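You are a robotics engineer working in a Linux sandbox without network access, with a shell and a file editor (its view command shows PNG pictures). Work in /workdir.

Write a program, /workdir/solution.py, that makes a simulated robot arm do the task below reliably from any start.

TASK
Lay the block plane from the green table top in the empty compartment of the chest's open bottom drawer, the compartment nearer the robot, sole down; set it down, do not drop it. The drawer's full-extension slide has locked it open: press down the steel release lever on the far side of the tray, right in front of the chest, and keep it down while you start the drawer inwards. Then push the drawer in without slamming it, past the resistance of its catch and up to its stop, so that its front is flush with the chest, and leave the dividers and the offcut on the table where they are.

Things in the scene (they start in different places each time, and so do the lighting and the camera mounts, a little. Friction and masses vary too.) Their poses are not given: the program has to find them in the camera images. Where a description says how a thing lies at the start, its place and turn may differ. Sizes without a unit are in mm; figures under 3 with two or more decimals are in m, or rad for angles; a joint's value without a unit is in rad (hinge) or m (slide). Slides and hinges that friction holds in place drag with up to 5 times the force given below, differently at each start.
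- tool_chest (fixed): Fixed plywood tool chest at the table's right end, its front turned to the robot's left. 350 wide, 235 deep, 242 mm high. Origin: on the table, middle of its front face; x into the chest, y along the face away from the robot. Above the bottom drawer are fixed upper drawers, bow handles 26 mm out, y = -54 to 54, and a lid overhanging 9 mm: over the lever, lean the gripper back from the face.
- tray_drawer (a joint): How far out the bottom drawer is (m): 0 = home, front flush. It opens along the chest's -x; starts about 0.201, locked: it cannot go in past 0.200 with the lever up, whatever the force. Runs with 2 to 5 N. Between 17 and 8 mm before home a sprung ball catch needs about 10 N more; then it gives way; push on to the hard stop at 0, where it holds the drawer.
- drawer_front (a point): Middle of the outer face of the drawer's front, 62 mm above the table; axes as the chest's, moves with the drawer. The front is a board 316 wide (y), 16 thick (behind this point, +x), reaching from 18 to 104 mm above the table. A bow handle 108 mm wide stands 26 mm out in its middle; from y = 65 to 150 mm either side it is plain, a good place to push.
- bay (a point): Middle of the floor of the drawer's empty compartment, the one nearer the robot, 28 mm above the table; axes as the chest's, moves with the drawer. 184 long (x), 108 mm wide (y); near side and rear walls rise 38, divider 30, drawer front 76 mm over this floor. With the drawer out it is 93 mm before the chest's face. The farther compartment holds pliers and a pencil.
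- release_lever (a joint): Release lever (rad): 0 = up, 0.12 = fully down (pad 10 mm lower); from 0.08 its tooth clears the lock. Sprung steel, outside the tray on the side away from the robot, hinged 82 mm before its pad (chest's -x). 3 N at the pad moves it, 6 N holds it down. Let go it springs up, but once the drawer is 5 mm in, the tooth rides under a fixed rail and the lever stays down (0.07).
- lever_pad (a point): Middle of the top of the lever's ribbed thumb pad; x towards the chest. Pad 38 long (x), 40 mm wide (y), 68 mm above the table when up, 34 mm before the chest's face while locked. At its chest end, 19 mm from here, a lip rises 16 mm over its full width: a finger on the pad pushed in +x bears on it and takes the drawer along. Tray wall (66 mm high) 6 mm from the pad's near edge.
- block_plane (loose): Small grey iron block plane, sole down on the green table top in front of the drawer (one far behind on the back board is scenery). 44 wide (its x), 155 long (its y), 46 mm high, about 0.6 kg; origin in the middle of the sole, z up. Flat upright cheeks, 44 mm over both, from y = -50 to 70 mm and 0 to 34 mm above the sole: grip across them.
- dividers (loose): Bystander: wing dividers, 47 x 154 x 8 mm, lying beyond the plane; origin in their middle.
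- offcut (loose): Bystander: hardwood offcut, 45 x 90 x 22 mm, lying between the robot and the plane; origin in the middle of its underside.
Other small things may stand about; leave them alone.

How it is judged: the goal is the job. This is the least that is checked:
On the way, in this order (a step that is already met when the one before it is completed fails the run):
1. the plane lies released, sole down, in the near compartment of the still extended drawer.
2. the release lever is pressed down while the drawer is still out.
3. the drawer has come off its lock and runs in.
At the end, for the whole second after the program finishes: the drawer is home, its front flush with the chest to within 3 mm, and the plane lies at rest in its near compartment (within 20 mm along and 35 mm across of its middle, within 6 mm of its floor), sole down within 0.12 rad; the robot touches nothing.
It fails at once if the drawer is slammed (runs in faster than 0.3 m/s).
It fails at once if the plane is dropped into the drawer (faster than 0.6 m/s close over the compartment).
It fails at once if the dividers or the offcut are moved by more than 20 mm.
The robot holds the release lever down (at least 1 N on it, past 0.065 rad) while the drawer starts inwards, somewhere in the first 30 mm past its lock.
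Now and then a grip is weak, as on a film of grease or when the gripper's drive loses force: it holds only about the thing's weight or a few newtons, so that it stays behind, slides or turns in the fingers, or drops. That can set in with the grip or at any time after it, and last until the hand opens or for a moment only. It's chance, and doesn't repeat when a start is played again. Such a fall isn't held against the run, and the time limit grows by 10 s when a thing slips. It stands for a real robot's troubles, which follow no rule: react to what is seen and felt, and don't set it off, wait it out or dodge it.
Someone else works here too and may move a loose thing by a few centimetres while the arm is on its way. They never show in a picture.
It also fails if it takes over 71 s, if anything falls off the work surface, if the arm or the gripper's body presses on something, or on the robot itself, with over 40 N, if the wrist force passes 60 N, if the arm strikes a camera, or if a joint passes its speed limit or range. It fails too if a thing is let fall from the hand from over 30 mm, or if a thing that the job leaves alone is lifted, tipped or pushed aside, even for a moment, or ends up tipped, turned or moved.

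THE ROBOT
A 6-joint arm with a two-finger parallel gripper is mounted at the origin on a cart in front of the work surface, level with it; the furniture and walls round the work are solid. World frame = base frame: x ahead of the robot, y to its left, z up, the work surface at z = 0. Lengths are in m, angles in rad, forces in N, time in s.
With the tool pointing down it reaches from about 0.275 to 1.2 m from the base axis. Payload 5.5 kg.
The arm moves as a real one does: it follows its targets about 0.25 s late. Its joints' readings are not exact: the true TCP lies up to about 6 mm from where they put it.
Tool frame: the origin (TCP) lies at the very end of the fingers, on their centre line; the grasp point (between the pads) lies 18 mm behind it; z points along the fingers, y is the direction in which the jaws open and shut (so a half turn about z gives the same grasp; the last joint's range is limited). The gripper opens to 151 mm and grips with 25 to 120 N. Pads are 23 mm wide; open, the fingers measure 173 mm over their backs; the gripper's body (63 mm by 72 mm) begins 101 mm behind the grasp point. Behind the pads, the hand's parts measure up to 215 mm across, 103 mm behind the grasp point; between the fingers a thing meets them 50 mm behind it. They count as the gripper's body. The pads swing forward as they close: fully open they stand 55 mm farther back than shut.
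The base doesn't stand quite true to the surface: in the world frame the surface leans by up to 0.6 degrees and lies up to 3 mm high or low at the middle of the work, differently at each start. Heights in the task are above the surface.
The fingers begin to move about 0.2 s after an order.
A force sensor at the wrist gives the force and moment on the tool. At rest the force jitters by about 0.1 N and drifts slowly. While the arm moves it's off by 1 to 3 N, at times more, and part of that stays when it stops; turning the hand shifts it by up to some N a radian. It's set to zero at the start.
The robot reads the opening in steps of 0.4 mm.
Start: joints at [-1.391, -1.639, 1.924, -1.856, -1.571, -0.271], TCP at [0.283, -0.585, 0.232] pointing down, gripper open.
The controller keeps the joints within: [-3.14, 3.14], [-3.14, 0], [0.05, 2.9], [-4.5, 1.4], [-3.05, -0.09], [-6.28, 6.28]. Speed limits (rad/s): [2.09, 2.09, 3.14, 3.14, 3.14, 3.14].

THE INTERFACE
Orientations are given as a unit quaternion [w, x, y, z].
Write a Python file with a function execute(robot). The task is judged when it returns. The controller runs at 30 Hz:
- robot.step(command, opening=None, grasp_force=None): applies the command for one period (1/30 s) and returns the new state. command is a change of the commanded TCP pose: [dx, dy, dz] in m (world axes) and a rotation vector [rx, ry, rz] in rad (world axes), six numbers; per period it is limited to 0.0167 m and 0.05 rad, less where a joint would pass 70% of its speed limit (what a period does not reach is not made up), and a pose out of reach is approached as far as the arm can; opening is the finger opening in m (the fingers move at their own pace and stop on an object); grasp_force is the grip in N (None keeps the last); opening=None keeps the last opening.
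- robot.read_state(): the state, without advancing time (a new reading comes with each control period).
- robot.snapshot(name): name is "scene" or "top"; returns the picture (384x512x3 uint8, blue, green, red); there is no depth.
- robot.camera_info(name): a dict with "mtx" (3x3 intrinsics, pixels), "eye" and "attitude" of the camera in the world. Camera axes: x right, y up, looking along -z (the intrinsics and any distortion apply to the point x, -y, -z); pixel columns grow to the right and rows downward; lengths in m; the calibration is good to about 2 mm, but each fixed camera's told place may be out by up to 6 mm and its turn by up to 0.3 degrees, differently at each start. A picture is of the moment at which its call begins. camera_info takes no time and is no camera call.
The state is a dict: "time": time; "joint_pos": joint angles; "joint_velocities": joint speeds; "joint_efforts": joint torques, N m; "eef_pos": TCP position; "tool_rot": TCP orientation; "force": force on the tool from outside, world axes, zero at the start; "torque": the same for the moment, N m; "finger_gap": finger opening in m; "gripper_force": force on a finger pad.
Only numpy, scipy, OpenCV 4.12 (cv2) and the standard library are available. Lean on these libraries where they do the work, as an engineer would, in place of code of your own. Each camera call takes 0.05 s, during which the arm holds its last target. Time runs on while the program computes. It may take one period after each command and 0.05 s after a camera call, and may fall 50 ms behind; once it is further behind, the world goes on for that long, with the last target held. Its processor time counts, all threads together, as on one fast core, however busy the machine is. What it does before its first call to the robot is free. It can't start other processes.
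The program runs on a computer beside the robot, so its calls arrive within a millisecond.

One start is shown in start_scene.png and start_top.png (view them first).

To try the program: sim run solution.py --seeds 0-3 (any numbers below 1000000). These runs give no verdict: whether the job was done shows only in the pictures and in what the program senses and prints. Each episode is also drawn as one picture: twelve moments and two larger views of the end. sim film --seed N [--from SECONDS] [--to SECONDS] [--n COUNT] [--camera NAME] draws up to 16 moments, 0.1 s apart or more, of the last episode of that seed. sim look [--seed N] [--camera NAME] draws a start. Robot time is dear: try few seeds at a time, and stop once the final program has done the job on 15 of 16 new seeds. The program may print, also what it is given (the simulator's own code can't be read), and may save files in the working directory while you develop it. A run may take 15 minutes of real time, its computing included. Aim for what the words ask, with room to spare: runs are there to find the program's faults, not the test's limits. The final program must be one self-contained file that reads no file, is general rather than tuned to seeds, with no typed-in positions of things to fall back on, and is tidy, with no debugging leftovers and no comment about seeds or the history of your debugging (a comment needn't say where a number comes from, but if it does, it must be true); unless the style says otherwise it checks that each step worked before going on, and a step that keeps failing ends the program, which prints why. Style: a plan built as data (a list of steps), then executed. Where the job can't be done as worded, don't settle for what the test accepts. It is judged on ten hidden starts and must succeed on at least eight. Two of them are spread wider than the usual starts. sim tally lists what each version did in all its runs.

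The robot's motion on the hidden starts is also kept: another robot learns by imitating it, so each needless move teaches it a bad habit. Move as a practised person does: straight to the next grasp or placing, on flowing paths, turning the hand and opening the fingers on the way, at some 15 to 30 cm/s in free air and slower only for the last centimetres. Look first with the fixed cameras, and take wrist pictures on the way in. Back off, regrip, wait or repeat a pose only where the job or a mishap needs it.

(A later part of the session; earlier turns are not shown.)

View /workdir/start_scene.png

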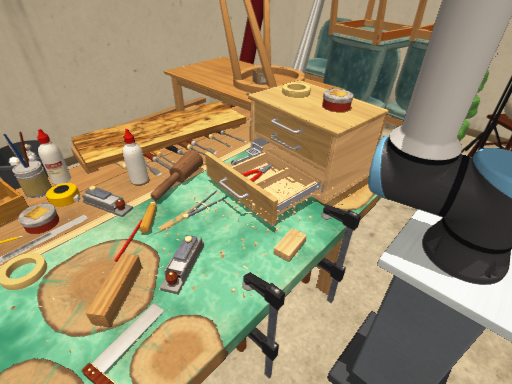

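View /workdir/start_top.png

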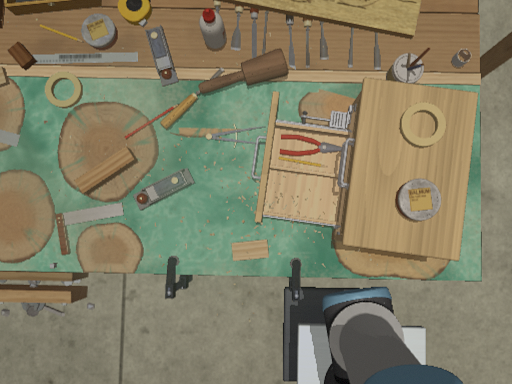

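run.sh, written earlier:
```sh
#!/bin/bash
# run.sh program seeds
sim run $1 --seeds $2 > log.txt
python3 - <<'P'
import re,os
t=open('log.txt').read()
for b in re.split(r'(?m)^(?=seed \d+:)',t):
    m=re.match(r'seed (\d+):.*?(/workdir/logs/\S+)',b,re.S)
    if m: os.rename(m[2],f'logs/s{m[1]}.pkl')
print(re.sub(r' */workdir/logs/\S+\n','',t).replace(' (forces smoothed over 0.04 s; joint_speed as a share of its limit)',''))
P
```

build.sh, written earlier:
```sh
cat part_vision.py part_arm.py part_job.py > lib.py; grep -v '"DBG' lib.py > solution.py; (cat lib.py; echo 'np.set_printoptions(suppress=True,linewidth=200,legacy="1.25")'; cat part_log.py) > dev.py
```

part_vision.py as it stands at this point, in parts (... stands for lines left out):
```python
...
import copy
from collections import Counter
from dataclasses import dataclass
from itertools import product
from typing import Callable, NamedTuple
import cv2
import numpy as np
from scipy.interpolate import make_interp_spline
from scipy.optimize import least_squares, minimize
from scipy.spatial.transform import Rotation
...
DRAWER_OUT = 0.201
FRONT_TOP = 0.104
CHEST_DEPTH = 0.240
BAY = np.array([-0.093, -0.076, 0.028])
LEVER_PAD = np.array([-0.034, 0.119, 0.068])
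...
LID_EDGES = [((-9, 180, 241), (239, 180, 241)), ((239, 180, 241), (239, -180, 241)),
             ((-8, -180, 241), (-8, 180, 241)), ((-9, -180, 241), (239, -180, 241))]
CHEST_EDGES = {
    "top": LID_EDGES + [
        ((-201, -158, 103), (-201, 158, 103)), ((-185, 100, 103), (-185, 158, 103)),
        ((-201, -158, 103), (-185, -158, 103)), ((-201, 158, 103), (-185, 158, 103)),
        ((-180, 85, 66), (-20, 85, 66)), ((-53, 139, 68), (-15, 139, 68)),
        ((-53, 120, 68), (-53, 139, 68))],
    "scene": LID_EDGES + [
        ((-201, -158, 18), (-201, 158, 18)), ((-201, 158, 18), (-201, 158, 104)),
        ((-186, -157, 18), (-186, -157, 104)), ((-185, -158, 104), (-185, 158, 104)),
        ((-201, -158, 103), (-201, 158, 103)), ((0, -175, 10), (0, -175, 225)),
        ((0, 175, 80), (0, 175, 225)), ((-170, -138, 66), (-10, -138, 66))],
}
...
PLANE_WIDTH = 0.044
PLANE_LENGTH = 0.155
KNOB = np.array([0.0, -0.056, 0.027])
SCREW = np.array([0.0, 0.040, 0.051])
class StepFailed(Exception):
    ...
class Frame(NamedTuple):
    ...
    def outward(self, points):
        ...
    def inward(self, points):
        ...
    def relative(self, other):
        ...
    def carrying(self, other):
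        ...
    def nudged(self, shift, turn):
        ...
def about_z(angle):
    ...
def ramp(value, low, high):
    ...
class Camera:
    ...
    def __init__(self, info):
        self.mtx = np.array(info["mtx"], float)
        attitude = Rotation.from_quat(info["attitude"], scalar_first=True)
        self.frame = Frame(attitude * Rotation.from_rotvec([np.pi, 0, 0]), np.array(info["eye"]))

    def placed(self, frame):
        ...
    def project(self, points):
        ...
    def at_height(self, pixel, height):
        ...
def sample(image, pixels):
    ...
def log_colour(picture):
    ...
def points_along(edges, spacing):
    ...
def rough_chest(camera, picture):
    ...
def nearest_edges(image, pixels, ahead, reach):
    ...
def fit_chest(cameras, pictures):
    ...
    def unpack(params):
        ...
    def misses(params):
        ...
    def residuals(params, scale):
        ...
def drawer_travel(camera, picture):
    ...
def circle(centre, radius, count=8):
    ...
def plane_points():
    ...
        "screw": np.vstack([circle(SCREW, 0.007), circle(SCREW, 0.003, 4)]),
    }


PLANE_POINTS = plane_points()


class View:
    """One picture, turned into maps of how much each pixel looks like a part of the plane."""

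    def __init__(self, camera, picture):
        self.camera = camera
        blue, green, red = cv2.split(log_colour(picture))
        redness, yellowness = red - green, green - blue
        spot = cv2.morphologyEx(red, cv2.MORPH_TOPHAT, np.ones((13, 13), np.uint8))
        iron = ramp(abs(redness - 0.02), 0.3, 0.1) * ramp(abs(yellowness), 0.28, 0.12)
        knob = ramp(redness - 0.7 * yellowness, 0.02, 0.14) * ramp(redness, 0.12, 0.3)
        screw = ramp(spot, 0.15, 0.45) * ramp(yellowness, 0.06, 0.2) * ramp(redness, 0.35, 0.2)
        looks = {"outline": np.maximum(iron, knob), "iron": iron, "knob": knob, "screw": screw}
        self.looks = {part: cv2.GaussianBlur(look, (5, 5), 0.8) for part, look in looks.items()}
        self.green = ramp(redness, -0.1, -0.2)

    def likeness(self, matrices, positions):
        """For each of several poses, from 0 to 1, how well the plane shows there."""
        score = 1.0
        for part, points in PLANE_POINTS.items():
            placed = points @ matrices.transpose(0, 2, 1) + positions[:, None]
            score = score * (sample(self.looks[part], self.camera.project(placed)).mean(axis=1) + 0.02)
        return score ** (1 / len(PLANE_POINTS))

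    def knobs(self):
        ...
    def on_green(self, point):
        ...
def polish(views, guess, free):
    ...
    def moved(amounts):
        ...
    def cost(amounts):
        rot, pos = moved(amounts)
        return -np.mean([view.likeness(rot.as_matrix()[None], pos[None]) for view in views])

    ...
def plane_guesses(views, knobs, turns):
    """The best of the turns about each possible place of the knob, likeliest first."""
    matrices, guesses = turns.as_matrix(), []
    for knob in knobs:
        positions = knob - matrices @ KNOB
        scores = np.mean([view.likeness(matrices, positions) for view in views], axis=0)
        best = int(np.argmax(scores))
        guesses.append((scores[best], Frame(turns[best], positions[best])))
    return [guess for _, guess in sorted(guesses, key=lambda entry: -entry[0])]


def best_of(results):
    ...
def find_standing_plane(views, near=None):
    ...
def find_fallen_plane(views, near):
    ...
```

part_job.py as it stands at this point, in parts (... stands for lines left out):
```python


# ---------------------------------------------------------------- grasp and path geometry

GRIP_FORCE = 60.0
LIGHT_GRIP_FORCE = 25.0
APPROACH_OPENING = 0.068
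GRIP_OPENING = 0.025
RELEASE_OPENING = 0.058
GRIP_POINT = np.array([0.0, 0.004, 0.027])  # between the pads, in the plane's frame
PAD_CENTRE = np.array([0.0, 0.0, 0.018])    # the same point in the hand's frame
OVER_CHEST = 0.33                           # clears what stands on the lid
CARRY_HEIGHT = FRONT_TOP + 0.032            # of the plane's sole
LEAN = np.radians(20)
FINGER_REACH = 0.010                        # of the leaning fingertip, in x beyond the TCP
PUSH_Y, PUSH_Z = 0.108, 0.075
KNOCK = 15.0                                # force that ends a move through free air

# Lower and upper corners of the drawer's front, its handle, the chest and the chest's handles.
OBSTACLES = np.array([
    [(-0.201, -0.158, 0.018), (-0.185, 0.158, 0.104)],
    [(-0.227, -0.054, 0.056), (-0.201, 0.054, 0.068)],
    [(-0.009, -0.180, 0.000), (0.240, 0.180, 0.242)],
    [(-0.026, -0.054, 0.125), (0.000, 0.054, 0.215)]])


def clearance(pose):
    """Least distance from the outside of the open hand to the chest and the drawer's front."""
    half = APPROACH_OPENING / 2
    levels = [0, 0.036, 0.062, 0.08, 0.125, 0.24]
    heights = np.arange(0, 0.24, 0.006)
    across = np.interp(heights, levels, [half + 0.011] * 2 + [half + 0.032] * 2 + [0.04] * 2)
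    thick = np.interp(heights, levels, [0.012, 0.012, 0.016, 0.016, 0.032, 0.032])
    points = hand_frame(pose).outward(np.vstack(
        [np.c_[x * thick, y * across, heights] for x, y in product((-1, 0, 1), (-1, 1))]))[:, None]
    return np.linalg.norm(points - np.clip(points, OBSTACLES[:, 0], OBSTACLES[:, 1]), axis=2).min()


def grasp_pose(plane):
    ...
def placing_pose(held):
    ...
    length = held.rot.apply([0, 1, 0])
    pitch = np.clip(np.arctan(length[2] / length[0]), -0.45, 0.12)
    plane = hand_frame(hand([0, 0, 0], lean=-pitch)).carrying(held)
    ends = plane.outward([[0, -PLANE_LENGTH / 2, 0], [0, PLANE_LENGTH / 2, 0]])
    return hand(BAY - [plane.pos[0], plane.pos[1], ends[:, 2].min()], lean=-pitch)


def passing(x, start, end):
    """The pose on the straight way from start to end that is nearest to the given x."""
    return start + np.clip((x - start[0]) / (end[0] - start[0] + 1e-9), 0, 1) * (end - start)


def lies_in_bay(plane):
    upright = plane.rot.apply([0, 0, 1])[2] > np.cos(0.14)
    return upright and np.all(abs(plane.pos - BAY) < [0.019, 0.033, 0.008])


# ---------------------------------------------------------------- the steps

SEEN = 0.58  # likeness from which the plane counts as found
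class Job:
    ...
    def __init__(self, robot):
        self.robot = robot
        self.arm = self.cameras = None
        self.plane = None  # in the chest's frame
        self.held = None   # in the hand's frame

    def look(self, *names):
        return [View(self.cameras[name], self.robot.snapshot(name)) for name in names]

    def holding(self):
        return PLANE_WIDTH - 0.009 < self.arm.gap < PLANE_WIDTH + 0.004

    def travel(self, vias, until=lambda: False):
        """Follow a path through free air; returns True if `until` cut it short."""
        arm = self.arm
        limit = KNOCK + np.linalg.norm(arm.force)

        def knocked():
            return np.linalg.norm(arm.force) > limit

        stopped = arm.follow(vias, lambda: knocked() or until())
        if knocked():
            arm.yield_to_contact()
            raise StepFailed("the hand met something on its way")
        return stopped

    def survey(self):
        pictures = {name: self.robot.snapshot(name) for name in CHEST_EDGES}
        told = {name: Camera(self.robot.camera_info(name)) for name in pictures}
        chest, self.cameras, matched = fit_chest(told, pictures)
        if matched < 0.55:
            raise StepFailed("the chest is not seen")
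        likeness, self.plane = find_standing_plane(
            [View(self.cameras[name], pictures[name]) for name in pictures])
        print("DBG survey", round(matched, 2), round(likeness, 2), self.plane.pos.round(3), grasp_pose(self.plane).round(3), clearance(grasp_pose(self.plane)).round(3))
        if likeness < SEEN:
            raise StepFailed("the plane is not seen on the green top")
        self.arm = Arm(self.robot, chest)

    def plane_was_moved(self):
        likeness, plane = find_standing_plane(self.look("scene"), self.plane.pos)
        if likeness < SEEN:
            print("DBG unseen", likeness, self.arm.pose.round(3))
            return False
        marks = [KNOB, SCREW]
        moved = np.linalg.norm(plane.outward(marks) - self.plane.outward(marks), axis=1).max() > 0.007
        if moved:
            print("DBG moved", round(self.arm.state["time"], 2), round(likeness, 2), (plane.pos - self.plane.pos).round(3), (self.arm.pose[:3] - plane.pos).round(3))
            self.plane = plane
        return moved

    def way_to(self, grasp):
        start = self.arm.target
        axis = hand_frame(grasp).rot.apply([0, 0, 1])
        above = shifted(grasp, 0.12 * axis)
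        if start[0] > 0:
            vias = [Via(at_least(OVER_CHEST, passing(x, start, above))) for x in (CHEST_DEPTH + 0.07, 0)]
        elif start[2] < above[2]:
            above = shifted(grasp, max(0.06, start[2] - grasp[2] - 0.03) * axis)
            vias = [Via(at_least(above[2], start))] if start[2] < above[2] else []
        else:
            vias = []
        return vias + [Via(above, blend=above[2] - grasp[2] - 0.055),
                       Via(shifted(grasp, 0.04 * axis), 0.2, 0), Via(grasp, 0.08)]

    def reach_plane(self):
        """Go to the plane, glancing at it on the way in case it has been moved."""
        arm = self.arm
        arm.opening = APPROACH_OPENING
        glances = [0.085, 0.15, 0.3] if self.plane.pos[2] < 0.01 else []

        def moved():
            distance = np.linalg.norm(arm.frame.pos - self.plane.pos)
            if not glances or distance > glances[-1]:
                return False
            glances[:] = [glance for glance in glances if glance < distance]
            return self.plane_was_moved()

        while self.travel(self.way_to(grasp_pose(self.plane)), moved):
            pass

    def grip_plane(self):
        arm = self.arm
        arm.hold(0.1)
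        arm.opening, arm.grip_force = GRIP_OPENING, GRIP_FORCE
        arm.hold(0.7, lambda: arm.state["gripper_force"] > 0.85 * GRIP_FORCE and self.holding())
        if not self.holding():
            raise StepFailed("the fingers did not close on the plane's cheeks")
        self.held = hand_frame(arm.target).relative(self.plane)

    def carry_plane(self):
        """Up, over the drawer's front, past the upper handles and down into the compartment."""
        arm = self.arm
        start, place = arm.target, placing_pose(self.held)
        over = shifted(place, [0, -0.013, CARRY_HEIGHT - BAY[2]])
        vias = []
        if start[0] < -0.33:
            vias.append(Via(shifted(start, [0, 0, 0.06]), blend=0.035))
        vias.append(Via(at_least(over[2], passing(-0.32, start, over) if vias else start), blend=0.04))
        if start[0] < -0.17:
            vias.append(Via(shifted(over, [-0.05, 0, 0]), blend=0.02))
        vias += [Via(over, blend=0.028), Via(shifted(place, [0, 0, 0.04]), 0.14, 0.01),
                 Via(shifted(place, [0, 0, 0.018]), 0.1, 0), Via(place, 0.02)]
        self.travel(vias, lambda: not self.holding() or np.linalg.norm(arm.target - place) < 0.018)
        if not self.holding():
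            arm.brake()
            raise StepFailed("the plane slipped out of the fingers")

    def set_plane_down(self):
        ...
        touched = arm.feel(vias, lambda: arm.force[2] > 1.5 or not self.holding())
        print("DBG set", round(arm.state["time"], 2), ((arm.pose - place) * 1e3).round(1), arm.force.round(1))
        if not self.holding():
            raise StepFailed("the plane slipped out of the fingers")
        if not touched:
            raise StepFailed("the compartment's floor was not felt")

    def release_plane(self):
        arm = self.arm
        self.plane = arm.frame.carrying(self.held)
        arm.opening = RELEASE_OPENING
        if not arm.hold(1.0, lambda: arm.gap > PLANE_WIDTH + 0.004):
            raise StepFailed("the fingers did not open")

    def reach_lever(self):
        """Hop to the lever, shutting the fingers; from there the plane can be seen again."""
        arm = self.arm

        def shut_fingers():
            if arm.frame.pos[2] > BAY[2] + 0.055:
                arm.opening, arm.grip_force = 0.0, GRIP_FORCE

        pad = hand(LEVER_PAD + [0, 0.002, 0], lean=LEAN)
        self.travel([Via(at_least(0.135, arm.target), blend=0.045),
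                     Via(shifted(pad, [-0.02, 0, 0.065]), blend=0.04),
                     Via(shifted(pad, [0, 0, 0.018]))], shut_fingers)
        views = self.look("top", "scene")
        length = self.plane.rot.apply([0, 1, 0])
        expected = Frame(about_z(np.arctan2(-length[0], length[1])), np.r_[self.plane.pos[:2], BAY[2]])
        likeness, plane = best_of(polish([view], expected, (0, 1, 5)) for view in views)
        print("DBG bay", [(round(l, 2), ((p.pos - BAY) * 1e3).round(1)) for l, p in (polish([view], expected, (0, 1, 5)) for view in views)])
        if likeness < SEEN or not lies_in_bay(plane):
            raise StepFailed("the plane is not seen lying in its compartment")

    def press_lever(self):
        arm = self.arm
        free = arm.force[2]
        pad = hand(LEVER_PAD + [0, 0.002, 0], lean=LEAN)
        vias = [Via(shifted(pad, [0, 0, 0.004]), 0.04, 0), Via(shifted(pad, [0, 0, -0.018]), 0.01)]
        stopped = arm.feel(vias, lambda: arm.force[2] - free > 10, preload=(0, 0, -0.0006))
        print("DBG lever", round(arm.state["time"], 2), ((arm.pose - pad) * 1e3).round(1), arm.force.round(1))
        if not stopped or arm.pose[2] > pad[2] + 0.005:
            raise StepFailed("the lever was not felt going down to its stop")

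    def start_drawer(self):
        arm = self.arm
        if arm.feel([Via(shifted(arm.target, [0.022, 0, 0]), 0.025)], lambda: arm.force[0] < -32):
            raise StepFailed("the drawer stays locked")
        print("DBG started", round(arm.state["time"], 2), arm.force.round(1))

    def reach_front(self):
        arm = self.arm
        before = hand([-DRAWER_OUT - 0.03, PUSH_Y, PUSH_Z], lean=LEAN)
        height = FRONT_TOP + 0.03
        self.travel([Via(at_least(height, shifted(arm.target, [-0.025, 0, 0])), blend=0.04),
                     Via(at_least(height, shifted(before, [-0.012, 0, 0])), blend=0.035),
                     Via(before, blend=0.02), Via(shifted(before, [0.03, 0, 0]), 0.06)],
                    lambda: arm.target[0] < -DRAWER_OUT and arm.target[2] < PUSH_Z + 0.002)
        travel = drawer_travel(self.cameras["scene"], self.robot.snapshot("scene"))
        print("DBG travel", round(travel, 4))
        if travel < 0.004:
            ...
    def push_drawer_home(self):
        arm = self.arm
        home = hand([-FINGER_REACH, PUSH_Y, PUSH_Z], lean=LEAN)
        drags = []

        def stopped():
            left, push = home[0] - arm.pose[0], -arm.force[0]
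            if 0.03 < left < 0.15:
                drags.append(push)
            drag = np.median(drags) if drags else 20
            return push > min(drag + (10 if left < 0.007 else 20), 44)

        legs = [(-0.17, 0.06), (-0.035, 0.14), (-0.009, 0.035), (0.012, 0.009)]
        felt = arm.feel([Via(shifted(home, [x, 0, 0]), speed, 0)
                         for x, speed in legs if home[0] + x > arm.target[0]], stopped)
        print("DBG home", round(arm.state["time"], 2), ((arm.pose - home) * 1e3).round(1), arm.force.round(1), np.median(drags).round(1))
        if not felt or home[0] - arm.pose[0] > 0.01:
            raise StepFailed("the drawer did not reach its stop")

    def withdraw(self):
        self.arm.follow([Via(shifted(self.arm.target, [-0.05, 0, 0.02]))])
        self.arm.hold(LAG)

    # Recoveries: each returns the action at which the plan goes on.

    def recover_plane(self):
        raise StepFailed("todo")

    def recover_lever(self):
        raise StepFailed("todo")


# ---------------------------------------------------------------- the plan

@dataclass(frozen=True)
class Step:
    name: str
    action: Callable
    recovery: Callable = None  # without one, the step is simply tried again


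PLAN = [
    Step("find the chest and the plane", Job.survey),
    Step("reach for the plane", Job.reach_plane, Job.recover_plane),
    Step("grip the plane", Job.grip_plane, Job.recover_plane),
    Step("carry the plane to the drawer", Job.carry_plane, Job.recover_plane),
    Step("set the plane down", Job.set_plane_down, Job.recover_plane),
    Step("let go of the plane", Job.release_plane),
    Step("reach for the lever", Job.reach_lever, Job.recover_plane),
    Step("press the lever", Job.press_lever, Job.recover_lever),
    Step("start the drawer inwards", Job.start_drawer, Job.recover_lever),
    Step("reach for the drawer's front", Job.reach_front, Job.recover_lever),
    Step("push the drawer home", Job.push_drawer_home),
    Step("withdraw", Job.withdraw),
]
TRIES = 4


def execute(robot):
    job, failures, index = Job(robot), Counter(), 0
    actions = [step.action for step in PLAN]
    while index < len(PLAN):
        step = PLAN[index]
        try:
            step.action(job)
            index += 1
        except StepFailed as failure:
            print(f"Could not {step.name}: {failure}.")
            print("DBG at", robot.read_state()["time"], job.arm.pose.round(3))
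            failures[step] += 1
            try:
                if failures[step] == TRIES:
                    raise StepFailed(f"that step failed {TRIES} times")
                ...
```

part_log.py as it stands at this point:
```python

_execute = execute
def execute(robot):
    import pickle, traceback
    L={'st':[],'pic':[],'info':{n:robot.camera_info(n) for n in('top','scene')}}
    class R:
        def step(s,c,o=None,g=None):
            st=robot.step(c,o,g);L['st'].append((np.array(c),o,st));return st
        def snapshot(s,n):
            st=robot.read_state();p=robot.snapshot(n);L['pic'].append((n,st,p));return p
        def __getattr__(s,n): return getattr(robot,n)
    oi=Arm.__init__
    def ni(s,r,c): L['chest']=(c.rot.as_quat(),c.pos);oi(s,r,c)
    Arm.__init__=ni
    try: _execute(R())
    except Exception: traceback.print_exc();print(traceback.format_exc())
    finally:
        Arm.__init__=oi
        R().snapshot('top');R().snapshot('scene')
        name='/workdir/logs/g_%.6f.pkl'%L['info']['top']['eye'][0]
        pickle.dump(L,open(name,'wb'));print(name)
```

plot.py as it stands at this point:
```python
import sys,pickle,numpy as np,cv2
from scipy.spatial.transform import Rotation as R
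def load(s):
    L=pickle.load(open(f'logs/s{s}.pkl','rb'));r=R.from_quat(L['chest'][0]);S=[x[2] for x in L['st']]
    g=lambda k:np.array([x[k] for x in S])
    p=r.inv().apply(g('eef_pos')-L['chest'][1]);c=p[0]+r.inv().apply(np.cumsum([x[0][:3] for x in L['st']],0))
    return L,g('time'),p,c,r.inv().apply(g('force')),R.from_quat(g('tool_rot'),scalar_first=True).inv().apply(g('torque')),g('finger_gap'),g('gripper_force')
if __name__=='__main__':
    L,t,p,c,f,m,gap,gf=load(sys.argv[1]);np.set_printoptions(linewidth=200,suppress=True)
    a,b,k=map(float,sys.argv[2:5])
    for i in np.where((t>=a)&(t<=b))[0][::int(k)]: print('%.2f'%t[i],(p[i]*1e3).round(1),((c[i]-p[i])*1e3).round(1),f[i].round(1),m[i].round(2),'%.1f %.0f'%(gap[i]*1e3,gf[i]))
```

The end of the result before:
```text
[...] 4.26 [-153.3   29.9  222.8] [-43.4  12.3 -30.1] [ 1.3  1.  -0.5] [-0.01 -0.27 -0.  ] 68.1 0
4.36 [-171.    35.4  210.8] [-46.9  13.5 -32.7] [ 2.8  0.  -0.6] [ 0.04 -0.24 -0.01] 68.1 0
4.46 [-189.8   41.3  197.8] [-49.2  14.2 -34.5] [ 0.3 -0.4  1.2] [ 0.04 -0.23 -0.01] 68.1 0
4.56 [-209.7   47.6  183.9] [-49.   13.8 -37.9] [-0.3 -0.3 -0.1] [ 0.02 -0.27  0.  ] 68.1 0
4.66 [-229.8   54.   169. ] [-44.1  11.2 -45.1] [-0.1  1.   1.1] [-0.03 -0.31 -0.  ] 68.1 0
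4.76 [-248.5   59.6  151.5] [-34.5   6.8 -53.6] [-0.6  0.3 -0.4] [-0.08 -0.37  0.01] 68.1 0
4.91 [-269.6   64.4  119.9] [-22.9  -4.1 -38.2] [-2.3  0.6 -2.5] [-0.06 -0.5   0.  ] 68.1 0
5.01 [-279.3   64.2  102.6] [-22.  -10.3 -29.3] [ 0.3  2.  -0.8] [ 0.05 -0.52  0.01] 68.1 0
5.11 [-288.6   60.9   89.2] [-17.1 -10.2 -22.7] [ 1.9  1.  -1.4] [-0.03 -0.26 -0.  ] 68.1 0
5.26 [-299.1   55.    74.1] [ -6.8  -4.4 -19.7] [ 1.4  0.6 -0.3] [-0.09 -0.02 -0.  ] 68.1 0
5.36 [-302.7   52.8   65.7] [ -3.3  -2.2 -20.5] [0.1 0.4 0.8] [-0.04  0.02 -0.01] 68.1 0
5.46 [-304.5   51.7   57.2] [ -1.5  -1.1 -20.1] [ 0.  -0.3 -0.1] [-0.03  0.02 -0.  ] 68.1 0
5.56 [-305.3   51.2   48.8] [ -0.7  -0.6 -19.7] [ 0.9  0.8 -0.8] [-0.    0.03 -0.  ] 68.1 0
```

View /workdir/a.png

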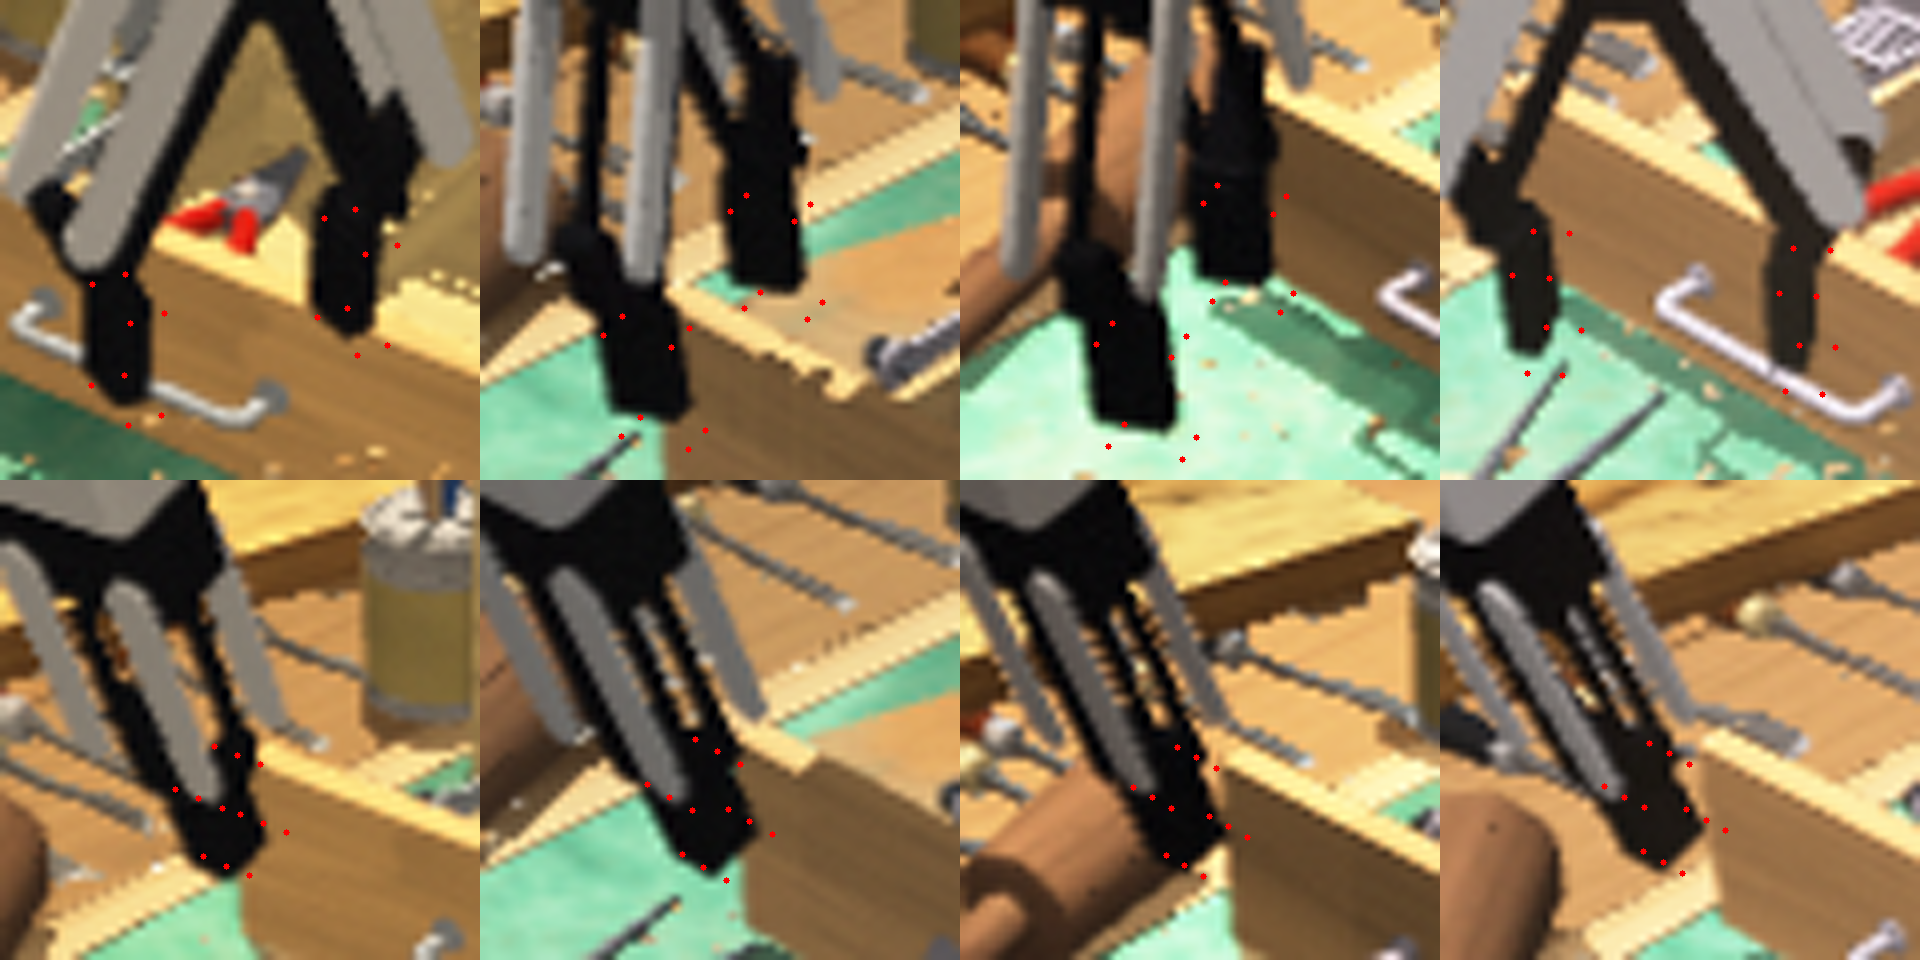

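```bash
cd /workdir; cat > ed.py <<'E'
class F:
    def __init__(s,n): s.n=n;s.t=open(n).read()
    def r(s,a,b):
        assert s.t.count(a)==1,(s.t.count(a),a); s.t=s.t.replace(a,b)
    def between(s,a,b,new):
        i=s.t.index(a);j=s.t.index(b,i);s.t=s.t[:i]+new+s.t[j:]
    def save(s): open(s.n,'w').write(s.t)
E
python3 - <<'E'
from ed import F
v=F('part_vision.py')
v.r('''        self.mtx = np.array(info["mtx"], float)
''','''        self.mtx = np.array(info["mtx"], float)
        self.mtx[:2, 2] -= 0.5  # pixel centres at whole numbers, as OpenCV samples them
''')
v.between('class View:','        blue, green','''class View:
    """One picture, turned into maps of how much each pixel looks like a part of the plane.

    Pixels behind the occluders (convex sets of points) count neither for nor against a pose.
    """

    def __init__(self, camera, picture, occluders=()):
        self.camera = camera
        clear = np.ones(picture.shape[:2], np.float32)
        for points in occluders:
            cv2.fillConvexPoly(clear, cv2.convexHull(np.rint(camera.project(points)).astype(np.int32)), 0)
        self.clear = cv2.erode(clear, np.ones((5, 5), np.uint8))
''')
v.between('    def likeness(','    def knobs','''    def likenesses(self, matrices, positions):
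        """For each of several poses, from 0 to 1, how well the plane shows there."""
        score = 1.0
        for part, points in PLANE_POINTS.items():
            pixels = self.camera.project(points @ matrices.transpose(0, 2, 1) + positions[:, None])
            clear = sample(self.clear, pixels)
            alike = (clear * sample(self.looks[part], pixels)).mean(axis=1)
            score = score * (alike + 0.025) / (clear.mean(axis=1) + 0.05)
        return score ** (1 / len(PLANE_POINTS))

    def likeness(self, plane):
        return self.likenesses(plane.rot.as_matrix()[None], plane.pos[None])[0]

''')
v.r('''        rot, pos = moved(amounts)
        return -np.mean([view.likeness(rot.as_matrix()[None], pos[None]) for view in views])''','''        plane = moved(amounts)
        return -np.mean([view.likeness(plane) for view in views])''')
v.r('view.likeness(matrices, positions)','view.likenesses(matrices, positions)')
v.t+='''

def find_held_plane(view, expected, pivot):
    """The plane after sliding and turning between the pads about a pivot: (likeness, pose)."""
    slips = np.array(list(product(np.arange(-0.018, 0.019, 0.003), np.arange(-0.021, 0.007, 0.003),
                                  np.arange(-0.84, 0.85, 0.07))))
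    turns = expected.rot * Rotation.from_rotvec(slips[:, 2:] * [1, 0, 0])
    positions = expected.outward(pivot) + turns.apply(np.c_[0 * slips[:, 0], slips[:, :2]] - pivot)
    scores = view.likenesses(turns.as_matrix(), positions)
    best = int(np.argmax(scores))
    return scores[best], Frame(turns[best], positions[best])
'''
v.save()
j=F('part_job.py')
j.r('APPROACH_OPENING = 0.068','APPROACH_OPENINGS = (0.078, 0.066)          # the narrower one only where room is short')
j.r('0.004, 0.027])','0.004, 0.025])')
j.r('FINGER_REACH = 0.010','FINGER_REACH = 0.007');j.r('0.108, 0.075','0.105, 0.075')
j.between('def clearance','def passing','''def hand_sections(gap):
    """Corners of cross-sections up each half of the hand: [half, section, corner, xyz]."""
    inner, tip = gap / 2, 1.8 * gap ** 2
    sections = [(tip, inner, inner + 0.011, 0.012), (tip + 0.03, inner, inner + 0.011, 0.012),
                (tip + 0.058, inner, inner + 0.032, 0.02), (0.125, 0, 0.04, 0.032), (0.24, 0, 0.04, 0.032)]
    return np.array([[list(product((-thick, thick), (side * near, side * far), [height]))
                      for height, near, far, thick in sections] for side in (-1, 1)])


def clearance(pose, gap):
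    """Least distance from the hand to the chest and the drawer's front."""
    sections = hand_sections(gap)
    points = hand_frame(pose).outward(np.linspace(sections[:, :-1], sections[:, 1:], 6).reshape(-1, 3))
    nearest = np.clip(points[:, None], OBSTACLES[:, 0], OBSTACLES[:, 1])
    return np.linalg.norm(points[:, None] - nearest, axis=2).min()


def choose_grasp(plane):
    """Pose and opening across the cheeks, shifted, leaned or narrowed only as the chest makes it."""
    options = (plane.rot * about_z([np.pi / 2, -np.pi / 2])).as_euler("ZYX")
    yaw, pitch, roll = min(options, key=lambda angles: abs(angles[0]))
    candidates = []
    for opening, slide, lean in product(APPROACH_OPENINGS, (-0.01, 0, 0.01), np.linspace(-0.4, 0.4, 9)):
        angles, slant = [yaw, lean, roll], abs(lean - pitch)
        tip = (plane.outward(GRIP_POINT + [0, slide, 0.01 * slant])
               - Rotation.from_euler("ZYX", angles).apply(PAD_CENTRE))
        pose = np.r_[tip, angles]
        merit = min(clearance(pose, opening), 0.009) + 0.2 * opening - 0.3 * abs(slide) - 0.01 * slant
        candidates.append((merit, (pose, opening)))
    return best_of(candidates)[1]


def placing_pose(held):
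    """The hand pose at which the held plane meets the floor in the middle of the compartment."""
    length = held.rot.apply([0, 1, 0])
    lean = np.clip(-np.arctan(length[2] / length[0]), -0.08, 0.45)
    plane = hand_frame(hand([0, 0, 0], lean=lean)).carrying(held)
    ends = plane.outward([[0, -PLANE_LENGTH / 2, 0], [0, PLANE_LENGTH / 2, 0]])
    middle = plane.outward([0, 0, GRIP_POINT[2] / 2])
    return hand(BAY - [*middle[:2], ends[:, 2].min()], lean=lean)


''')
j.r('''def lies_in_bay(plane):
    upright = plane.rot.apply([0, 0, 1])[2] > np.cos(0.14)
    return upright and np.all''','''def tilt(plane):
    return np.arccos(np.clip(plane.rot.apply([0, 0, 1])[2], -1, 1))


def apart(plane, other):
    marks = [KNOB, SCREW]
    return np.linalg.norm(plane.outward(marks) - other.outward(marks), axis=1).max()


def lies_in_bay(plane):
    return tilt(plane) < 0.14 and np.all''')
j.between('        self.held = None','    def travel','''        self.held = None   # in the hand's frame
        self.pad = hand(LEVER_PAD + [0, 0.002, 0], lean=LEAN)

    def look(self, name):
        occluders = [self.arm.frame.outward(half[i:i + 2].reshape(-1, 3))
                     for half in hand_sections(self.arm.gap) for i in range(len(half) - 1)]
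        return View(self.cameras[name], self.robot.snapshot(name), occluders)

    def holding(self):
        return self.arm.opening == GRIP_OPENING and -0.009 < self.arm.gap - PLANE_WIDTH < 0.004

''')
j.r('grasp_pose(self.plane).round(3), clearance(grasp_pose(self.plane)).round(3))','choose_grasp(self.plane)[0].round(3), choose_grasp(self.plane)[1])')
j.between('    def plane_was_moved','    def way_to','''    def plane_was_moved(self):
        view = self.look("scene")
        likeness, plane = find_standing_plane([view], self.plane.pos)
        print("DBG glance", round(self.arm.state["time"], 2), round(likeness, 2), round(view.likeness(self.plane), 2), plane and round(apart(plane, self.plane), 4))
        if likeness < max(SEEN, view.likeness(self.plane) + 0.2) or apart(plane, self.plane) < 0.009:
            return False
        self.plane = plane
        return True

    def plane_has_shifted(self):
        view, expected = self.look("scene"), self.arm.frame.carrying(self.held)
        likeness, plane = find_held_plane(view, expected, self.held.inward(PAD_CENTRE))
        print("DBG held", round(self.arm.state["time"], 2), round(likeness, 2), round(view.likeness(expected), 2), round(apart(plane, expected), 4), expected.relative(plane).pos.round(3), expected.relative(plane).rot.as_rotvec()[0].round(2))
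        if likeness < max(SEEN, view.likeness(expected) + 0.15) or apart(plane, expected) < 0.013:
            return False
        self.held = self.arm.frame.relative(plane)
        return True

''')
j.r('if start[0] > 0:','if start[0] > CHEST_DEPTH / 2:')
j.r('''        arm.opening = APPROACH_OPENING
        glances = [0.085, 0.15, 0.3] if self.plane.pos[2] < 0.01 else []''','''        glances = [0.095, 0.145, 0.23] if self.plane.pos[2] < 0.006 else []''')
j.r('''        while self.travel(self.way_to(grasp_pose(self.plane)), moved):
            pass
''','''        while True:
            grasp, arm.opening = choose_grasp(self.plane)
            if not self.travel(self.way_to(grasp), moved):
                return
''')
j.between('    def carry_plane','    def release_plane','''    def way_to_bay(self, place):
        """Up, over the drawer's front, past the upper handles and down into the compartment."""
        start = self.arm.target
        over = shifted(place, [0.003, -0.013, CARRY_HEIGHT - BAY[2]])
        vias = []
        if start[0] < -0.33 and start[2] < 0.05:
            vias += [Via(shifted(start, [0, 0, 0.06]), blend=0.035),
                     Via(at_least(over[2], passing(-0.32, start, over)), blend=0.04)]
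        elif start[2] < over[2]:
            vias.append(Via(at_least(over[2], start), blend=0.04))
        if start[0] < -0.17:
            vias.append(Via(shifted(over, [-0.05, 0, 0]), blend=0.02))
        return vias + [Via(over, blend=0.028), Via(shifted(place, [0, 0, 0.04]), 0.15, 0.01),
                       Via(shifted(place, [0, 0, 0.018]), 0.1, 0), Via(place, 0.02)]

    def carry_plane(self):
        """Take the plane to just above the floor, checking on the way how it sits in the fingers."""
        arm = self.arm
        checked = shifted_in_hand = False

        def interrupted():
            nonlocal checked, shifted_in_hand
            if self.holding() and not checked and arm.pose[2] > CARRY_HEIGHT and arm.target[0] > -0.16:
                checked, shifted_in_hand = True, self.plane_has_shifted()
            return shifted_in_hand or not self.holding() or np.linalg.norm(arm.target - place) < 0.018

        while True:
            place, shifted_in_hand = placing_pose(self.held), False
            self.travel(self.way_to_bay(place), interrupted)
            if not shifted_in_hand:
                break
        if not self.holding():
            raise StepFailed("the plane slipped out of the fingers")

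    def set_plane_down(self):
        """Lower until the floor bears the plane; one that hangs askew is pressed level."""
        arm = self.arm
        place = placing_pose(self.held)
        lowest = shifted(place, [0, 0, BAY[2] - 0.005 - place[2]])
        vias = [Via(shifted(place, [0, 0, 0.004]), 0.02, 0), Via(lowest, 0.01)]
        landed = arm.feel(vias, lambda: arm.force[2] > 1.5 or not self.holding())
        print("DBG set", round(arm.state["time"], 2), ((arm.pose - place) * 1e3).round(1)[2], arm.force.round(1))
        if arm.pose[2] > place[2] + 0.004 or tilt(arm.frame.carrying(self.held)) > 0.04:
            arm.grip_force = LIGHT_GRIP_FORCE
            landed = arm.feel([Via(lowest, 0.015)], lambda: arm.force[2] > 14 or not self.holding())
            print("DBG level", round(arm.state["time"], 2), ((arm.pose - place) * 1e3).round(1)[2], arm.force.round(1))
        if not self.holding():
            raise StepFailed("the plane slipped out of the fingers")
        if not landed and arm.force[2] < -3:
            raise StepFailed("the compartment's floor does not bear the plane")

''')
j.r('''        pad = hand(LEVER_PAD + [0, 0.002, 0], lean=LEAN)
        self.travel([Via(at_least(0.135, arm.target), blend=0.045),
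                     Via(shifted(pad, [-0.02, 0, 0.065]), blend=0.04),
                     Via(shifted(pad, [0, 0, 0.018]))], shut_fingers)
        views = self.look("top", "scene")''','''        leave = at_least(0.135, arm.target)
        leave[0] = min(leave[0], BAY[0])
        self.travel([Via(leave, blend=0.045), Via(shifted(self.pad, [-0.02, 0, 0.065]), blend=0.04),
                     Via(shifted(self.pad, [0, 0, 0.016]))], shut_fingers)
        views = [self.look("scene"), self.look("top")]''')
j.between('    def press_lever','    def start_drawer','''    def press_lever(self):
        """Down through the lever's springy stroke to its stop."""
        arm, pad = self.arm, self.pad
        unloaded, touched_at = [arm.force[2]], arm.pose[2]

        def at_stop():
            nonlocal touched_at
            if arm.pose[2] > pad[2] + 0.01:
                unloaded.append(arm.force[2])
            load = arm.force[2] - np.median(unloaded)
            if load < 1.5:
                touched_at = arm.pose[2]
            return load > 10

        vias = [Via(shifted(pad, [0, 0, 0.003]), 0.04, 0), Via(shifted(pad, [0, 0, -0.018]), 0.011)]
        stopped = arm.feel(vias, at_stop, preload=(0, 0, -0.0006))
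        print("DBG lever", round(arm.state["time"], 2), ((arm.pose - pad) * 1e3).round(1)[2], round(touched_at - arm.pose[2], 4), arm.force.round(1))
        too_short = touched_at - arm.pose[2] < 0.005 and arm.pose[2] > pad[2] - 0.003
        if not stopped or too_short or arm.pose[2] > pad[2] + 0.005:
            raise StepFailed("the lever was not felt going down to its stop")

''')
j.r('0.025)], lambda: arm.force[0] < -32','0.022)], lambda: arm.force[0] < -30')
j.r('else 20), 44)','else 20), 42)');j.r('(-0.009, 0.035), (0.012, 0.009)','(-0.007, 0.035), (0.012, 0.011)');j.r('arm.pose[0] > 0.01:','arm.pose[0] > 0.009:')
j.r('((arm.pose - home) * 1e3).round(1)','((arm.pose - home) * 1e3).round(1)[0]')
j.between('    def recover_plane','\n# ---------------------------------------------------------------- the plan','''    def recover_plane(self):
        """Find out where the plane is now: in the fingers, left behind, or fallen somewhere."""
        arm = self.arm
        lost_at = arm.frame.pos
        arm.brake()
        if not self.holding():
            arm.opening = RELEASE_OPENING
            arm.hold(0.6, lambda: arm.gap > PLANE_WIDTH + 0.004 or arm.pose[2] > CARRY_HEIGHT / 2)
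        up = at_least(CARRY_HEIGHT + 0.03, arm.target)
        up[0] = min(up[0], BAY[0] + 0.02)
        if self.holding() or (lost_at[2] < 0.08 and lost_at[0] < -DRAWER_OUT):
            self.travel([Via(up)])
            arm.hold(LAG)
            if self.holding():
                self.plane_has_shifted()
                return Job.carry_plane
            likeness, plane = find_standing_plane([self.look("scene")], lost_at * [1, 1, 0])
            print("DBG left", round(likeness, 2))
            if likeness > SEEN + 0.1:
                self.plane = plane
                return Job.reach_plane
        self.travel([Via(up), Via(hand([-0.06, BAY[1], OVER_CHEST])), Via(hand([0.02, BAY[1], OVER_CHEST]))])
        arm.hold(LAG)
        likeness, self.plane = find_fallen_plane([self.look("top"), self.look("scene")], lost_at)
        print("DBG fallen", round(likeness, 2), self.plane and (self.plane.pos.round(3), self.plane.rot.as_euler("ZXY").round(2)))
        if likeness < SEEN - 0.1:
            raise StepFailed("the plane is nowhere to be seen")
        if tilt(self.plane) > 1.0:
            raise StepFailed("the plane lies on its side")
        return Job.reach_lever if lies_in_bay(self.plane) else Job.reach_plane

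    def recover_lever(self):
        """Go back above the pad, a little farther from the tray's wall and from the lip."""
        arm = self.arm
        height = FRONT_TOP + 0.03 if arm.target[0] < BAY[0] else LEVER_PAD[2] + 0.03
        self.pad = shifted(self.pad, [-0.002, 0.004, 0])
        self.travel([Via(at_least(height, shifted(arm.target, [-0.005, 0, 0])), blend=0.02),
                     Via(at_least(height, self.pad), blend=0.02), Via(shifted(self.pad, [0, 0, 0.016]))])
        if drawer_travel(self.cameras["scene"], self.robot.snapshot("scene")) > 0.007:
            return Job.reach_front
        return Job.press_lever

''')
j.save()
l=F('part_log.py')
l.r("        R().snapshot('top');R().snapshot('scene')\n","")
l.r("    try: _execute(R())","    name='/workdir/logs/g_%.6f.pkl'%L['info']['top']['eye'][0];print(name);fh=open(name,'wb',buffering=0)\n    class Rec(list):\n        def append(s,x): pickle.dump((s.k,x),fh)\n    for k in('st','pic'): L[k]=Rec();L[k].k=k\n    pickle.dump(('info',L['info']),fh)\n    try: _execute(R());R().snapshot('top');R().snapshot('scene')")
l.r("L['chest']=(c.rot.as_quat(),c.pos)","pickle.dump(('chest',(c.rot.as_quat(),c.pos)),fh)")
l.t=l.t[:l.t.rindex("        name=")];l.save()
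p=F('plot.py')
p.r("    L=pickle.load(open(f'logs/s{s}.pkl','rb'));","""    L={'st':[],'pic':[]};fh=open(f'logs/s{s}.pkl','rb')
    while fh.peek(1):
        k,x=pickle.load(fh)
        if k in('st','pic'): L[k].append(x)
        else: L[k]=x
    """);p.save()
E
rm logs/*; sh build.sh; ./run.sh dev.py 2,8,11,19,20,23
```

```text
seed 2: ran (23.37 s, 0.42 s of it while the program computed)
  peaks: {'wrist_N': 30.55, 'joint_speed': 0.35}; upsets: ['block_plane was moved 19 mm at 4.7 s']
  printed:
    DBG survey 0.87 0.83 [-0.537 -0.104 -0.   ] [-0.533 -0.102  0.007  0.373  0.     0.   ] 0.078
    DBG glance 4.58 0.85 0.83 0.0033
    DBG glance 5.0 0.84 0.3 0.0223
    DBG glance 5.25 0.73 0.82 0.0155
    DBG held 8.4 0.71 0.69 0.0087 [-0.    -0.002 -0.006] -0.07
    DBG set 10.85 -1.1 [-0.1 -5.4 14.2]
    DBG bay [(0.37, array([7.3, 7.7, 0. ])), (0.85, array([-0.1,  0.4,  0. ]))]
    DBG lever 14.35 -4.8 0.0091 [ 6.9 -6.9 16.2]
    DBG started 15.68 [-8.9  0.3  4. ]
    DBG travel 0.006
    DBG home 21.13 3.1 [-24.5 -10.9  12. ] 10.3
    The plane is in the drawer and the drawer is shut.
seed 8: ran (21.93 s, 0.38 s of it while the program computed)
  peaks: {'wrist_N': 24.33, 'joint_speed': 0.31}; upsets: ['block_plane was moved 16 mm at 4.1 s']
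  printed:
    DBG survey 0.86 0.74 [-0.298  0.007 -0.   ] [-0.3    0.004  0.007  0.949  0.     0.   ] 0.078
    DBG glance 3.88 0.66 0.65 0.0024
    DBG glance 4.27 0.69 0.37 0.0168
    DBG glance 4.52 0.69 0.69 0.0002
    DBG held 7.5 0.76 0.72 0.0134 [-0.     0.012  0.006] -0.0
    DBG set 9.82 0.5 [-1.8 -4.5 12.5]
    DBG bay [(0.61, array([-0.8,  2.8,  0. ])), (0.84, array([-1.3,  1.6,  0. ]))]
    DBG lever 13.32 -5.3 0.0096 [-0.7 -7.3 16.8]
    DBG started 14.65 [-3.4 -8.2 13.7]
    DBG travel 0.021
    DBG home 19.7 -0.9 [-21.2  -5.7   9.3] 4.3
    The plane is in the drawer and the drawer is shut.
seed 11: ran (22.03 s, 0.35 s of it while the program computed)
  peaks: {'wrist_N': 24.54, 'joint_speed': 0.35}
  printed:
    DBG survey 0.95 0.83 [-0.348 -0.06  -0.   ] [-0.352 -0.06   0.007 -0.019  0.     0.   ] 0.078
    DBG glance 4.48 0.83 0.83 0.0015
    DBG glance 4.87 0.83 0.82 0.0017
    DBG glance 5.12 0.83 0.83 0.0015
    DBG held 7.63 0.65 0.62 0.0067 [-0.    -0.003 -0.006] -0.0
    DBG set 9.92 -0.1 [ 1.  -4.2 10. ]
    DBG bay [(0.69, array([ 0.9, -5.2,  0. ])), (0.85, array([ 1.1, -6.6,  0. ]))]
    DBG lever 13.32 -4.3 0.0094 [ 6.9 -5.2 15.2]
    DBG started 14.65 [-8.1 -0.3  4. ]
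    DBG travel 0.009
    DBG home 19.8 -0.1 [-21.9  -8.3   5.5] 8.5
    The plane is in the drawer and the drawer is shut.
seed 19: ran (22.22 s, 0.43 s of it while the program computed)
  peaks: {'wrist_N': 22.7, 'joint_speed': 0.43}
  printed:
    DBG survey 0.91 0.8 [-0.274 -0.119 -0.   ] [-0.275 -0.117  0.008 -1.102 -0.1    0.   ] 0.066
    DBG glance 4.1 0.8 0.79 0.0053
    DBG glance 4.52 0.8 0.79 0.0053
    DBG glance 4.77 0.82 0.81 0.0051
    DBG held 7.52 0.77 0.63 0.0042 [ 0.     0.003 -0.003] -0.0
    DBG set 9.87 0.6 [-0.6 -3.8 10.7]
    DBG bay [(0.71, array([-3. ,  0.3,  0. ])), (0.83, array([-3.5, -0.1,  0. ]))]
    DBG lever 13.13 -3.1 0.0091 [ 1.  -6.3 15.7]
    DBG started 14.47 [-2.6 -7.4 12.8]
    DBG travel 0.0215
    DBG home 19.98 4.2 [-18.7  -3.8   6.2] 3.5
    The plane is in the drawer and the drawer is shut.
seed 20: ran (22.46 s, 0.44 s of it while the program computed)
  peaks: {'wrist_N': 31.32, 'joint_speed': 0.31}; upsets: ['block_plane was moved 26 mm at 4.3 s']
  printed:
    DBG survey 0.8 0.83 [-0.457  0.068 -0.   ] [-0.457  0.072  0.007  1.38   0.     0.   ] 0.078
    DBG glance 4.47 0.83 0.37 0.0249
    DBG glance 4.92 0.78 0.77 0.0012
    DBG glance 5.17 0.81 0.81 0.0007
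    DBG held 8.46 0.77 0.68 0.0232 [-0.     0.007 -0.013] -0.14
    DBG set 10.61 2.2 [-1.3 -2.8  7.7]
    DBG bay [(0.29, array([  2.2, -20.1,   0. ])), (0.6, array([ 8.1, -6.4,  0. ]))]
    DBG lever 14.04 -4.4 0.0104 [ 4.6 -6.7 16.8]
    DBG started 15.38 [-7.1 -7.9 16.1]
    DBG travel 0.02
    DBG home 20.23 -3.3 [-25.   -6.7  14.3] 8.2
    The plane is in the drawer and the drawer is shut.
seed 23: ran (22.22 s, 0.34 s of it while the program computed)
  peaks: {'wrist_N': 26.87, 'joint_speed': 0.39}; upsets: ['block_plane was moved 27 mm at 4.3 s']
  printed:
    DBG survey 0.9 0.84 [-0.431 -0.156 -0.   ] [-0.428 -0.159  0.007 -0.912  0.     0.   ] 0.078
    DBG glance 4.54 0.83 0.19 0.0277
    DBG glance 5.03 0.83 0.83 0.0002
    DBG glance 5.28 0.83 0.83 0.0006
    DBG held 8.19 0.68 0.62 0.0079 [ 0.    -0.001 -0.003] 0.07
    DBG set 10.44 1.2 [-0.1 -4.7 14.2]
    DBG bay [(0.32, array([2.1, 0.7, 0. ])), (0.81, array([-2.7, -3.6,  0. ]))]
    DBG lever 13.57 -1.1 0.0103 [ 5.4 -7.2 18.8]
    DBG started 14.91 [-5.2 -8.4 15.4]
    DBG travel 0.021
    DBG home 19.99 -0.8 [-22.4  -6.8   9.7] 6.4
    The plane is in the drawer and the drawer is shut.
seed 2 drawn, picture: /workdir/pics/film_39_2.png
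seed 8 drawn, picture: /workdir/pics/film_39_8.png
seed 11 drawn, picture: /workdir/pics/film_39_11.png
seed 19 drawn, picture: /workdir/pics/film_39_19.png
seed 20 drawn, picture: /workdir/pics/film_39_20.png
seed 23 drawn, picture: /workdir/pics/film_39_23.png
6 run
```

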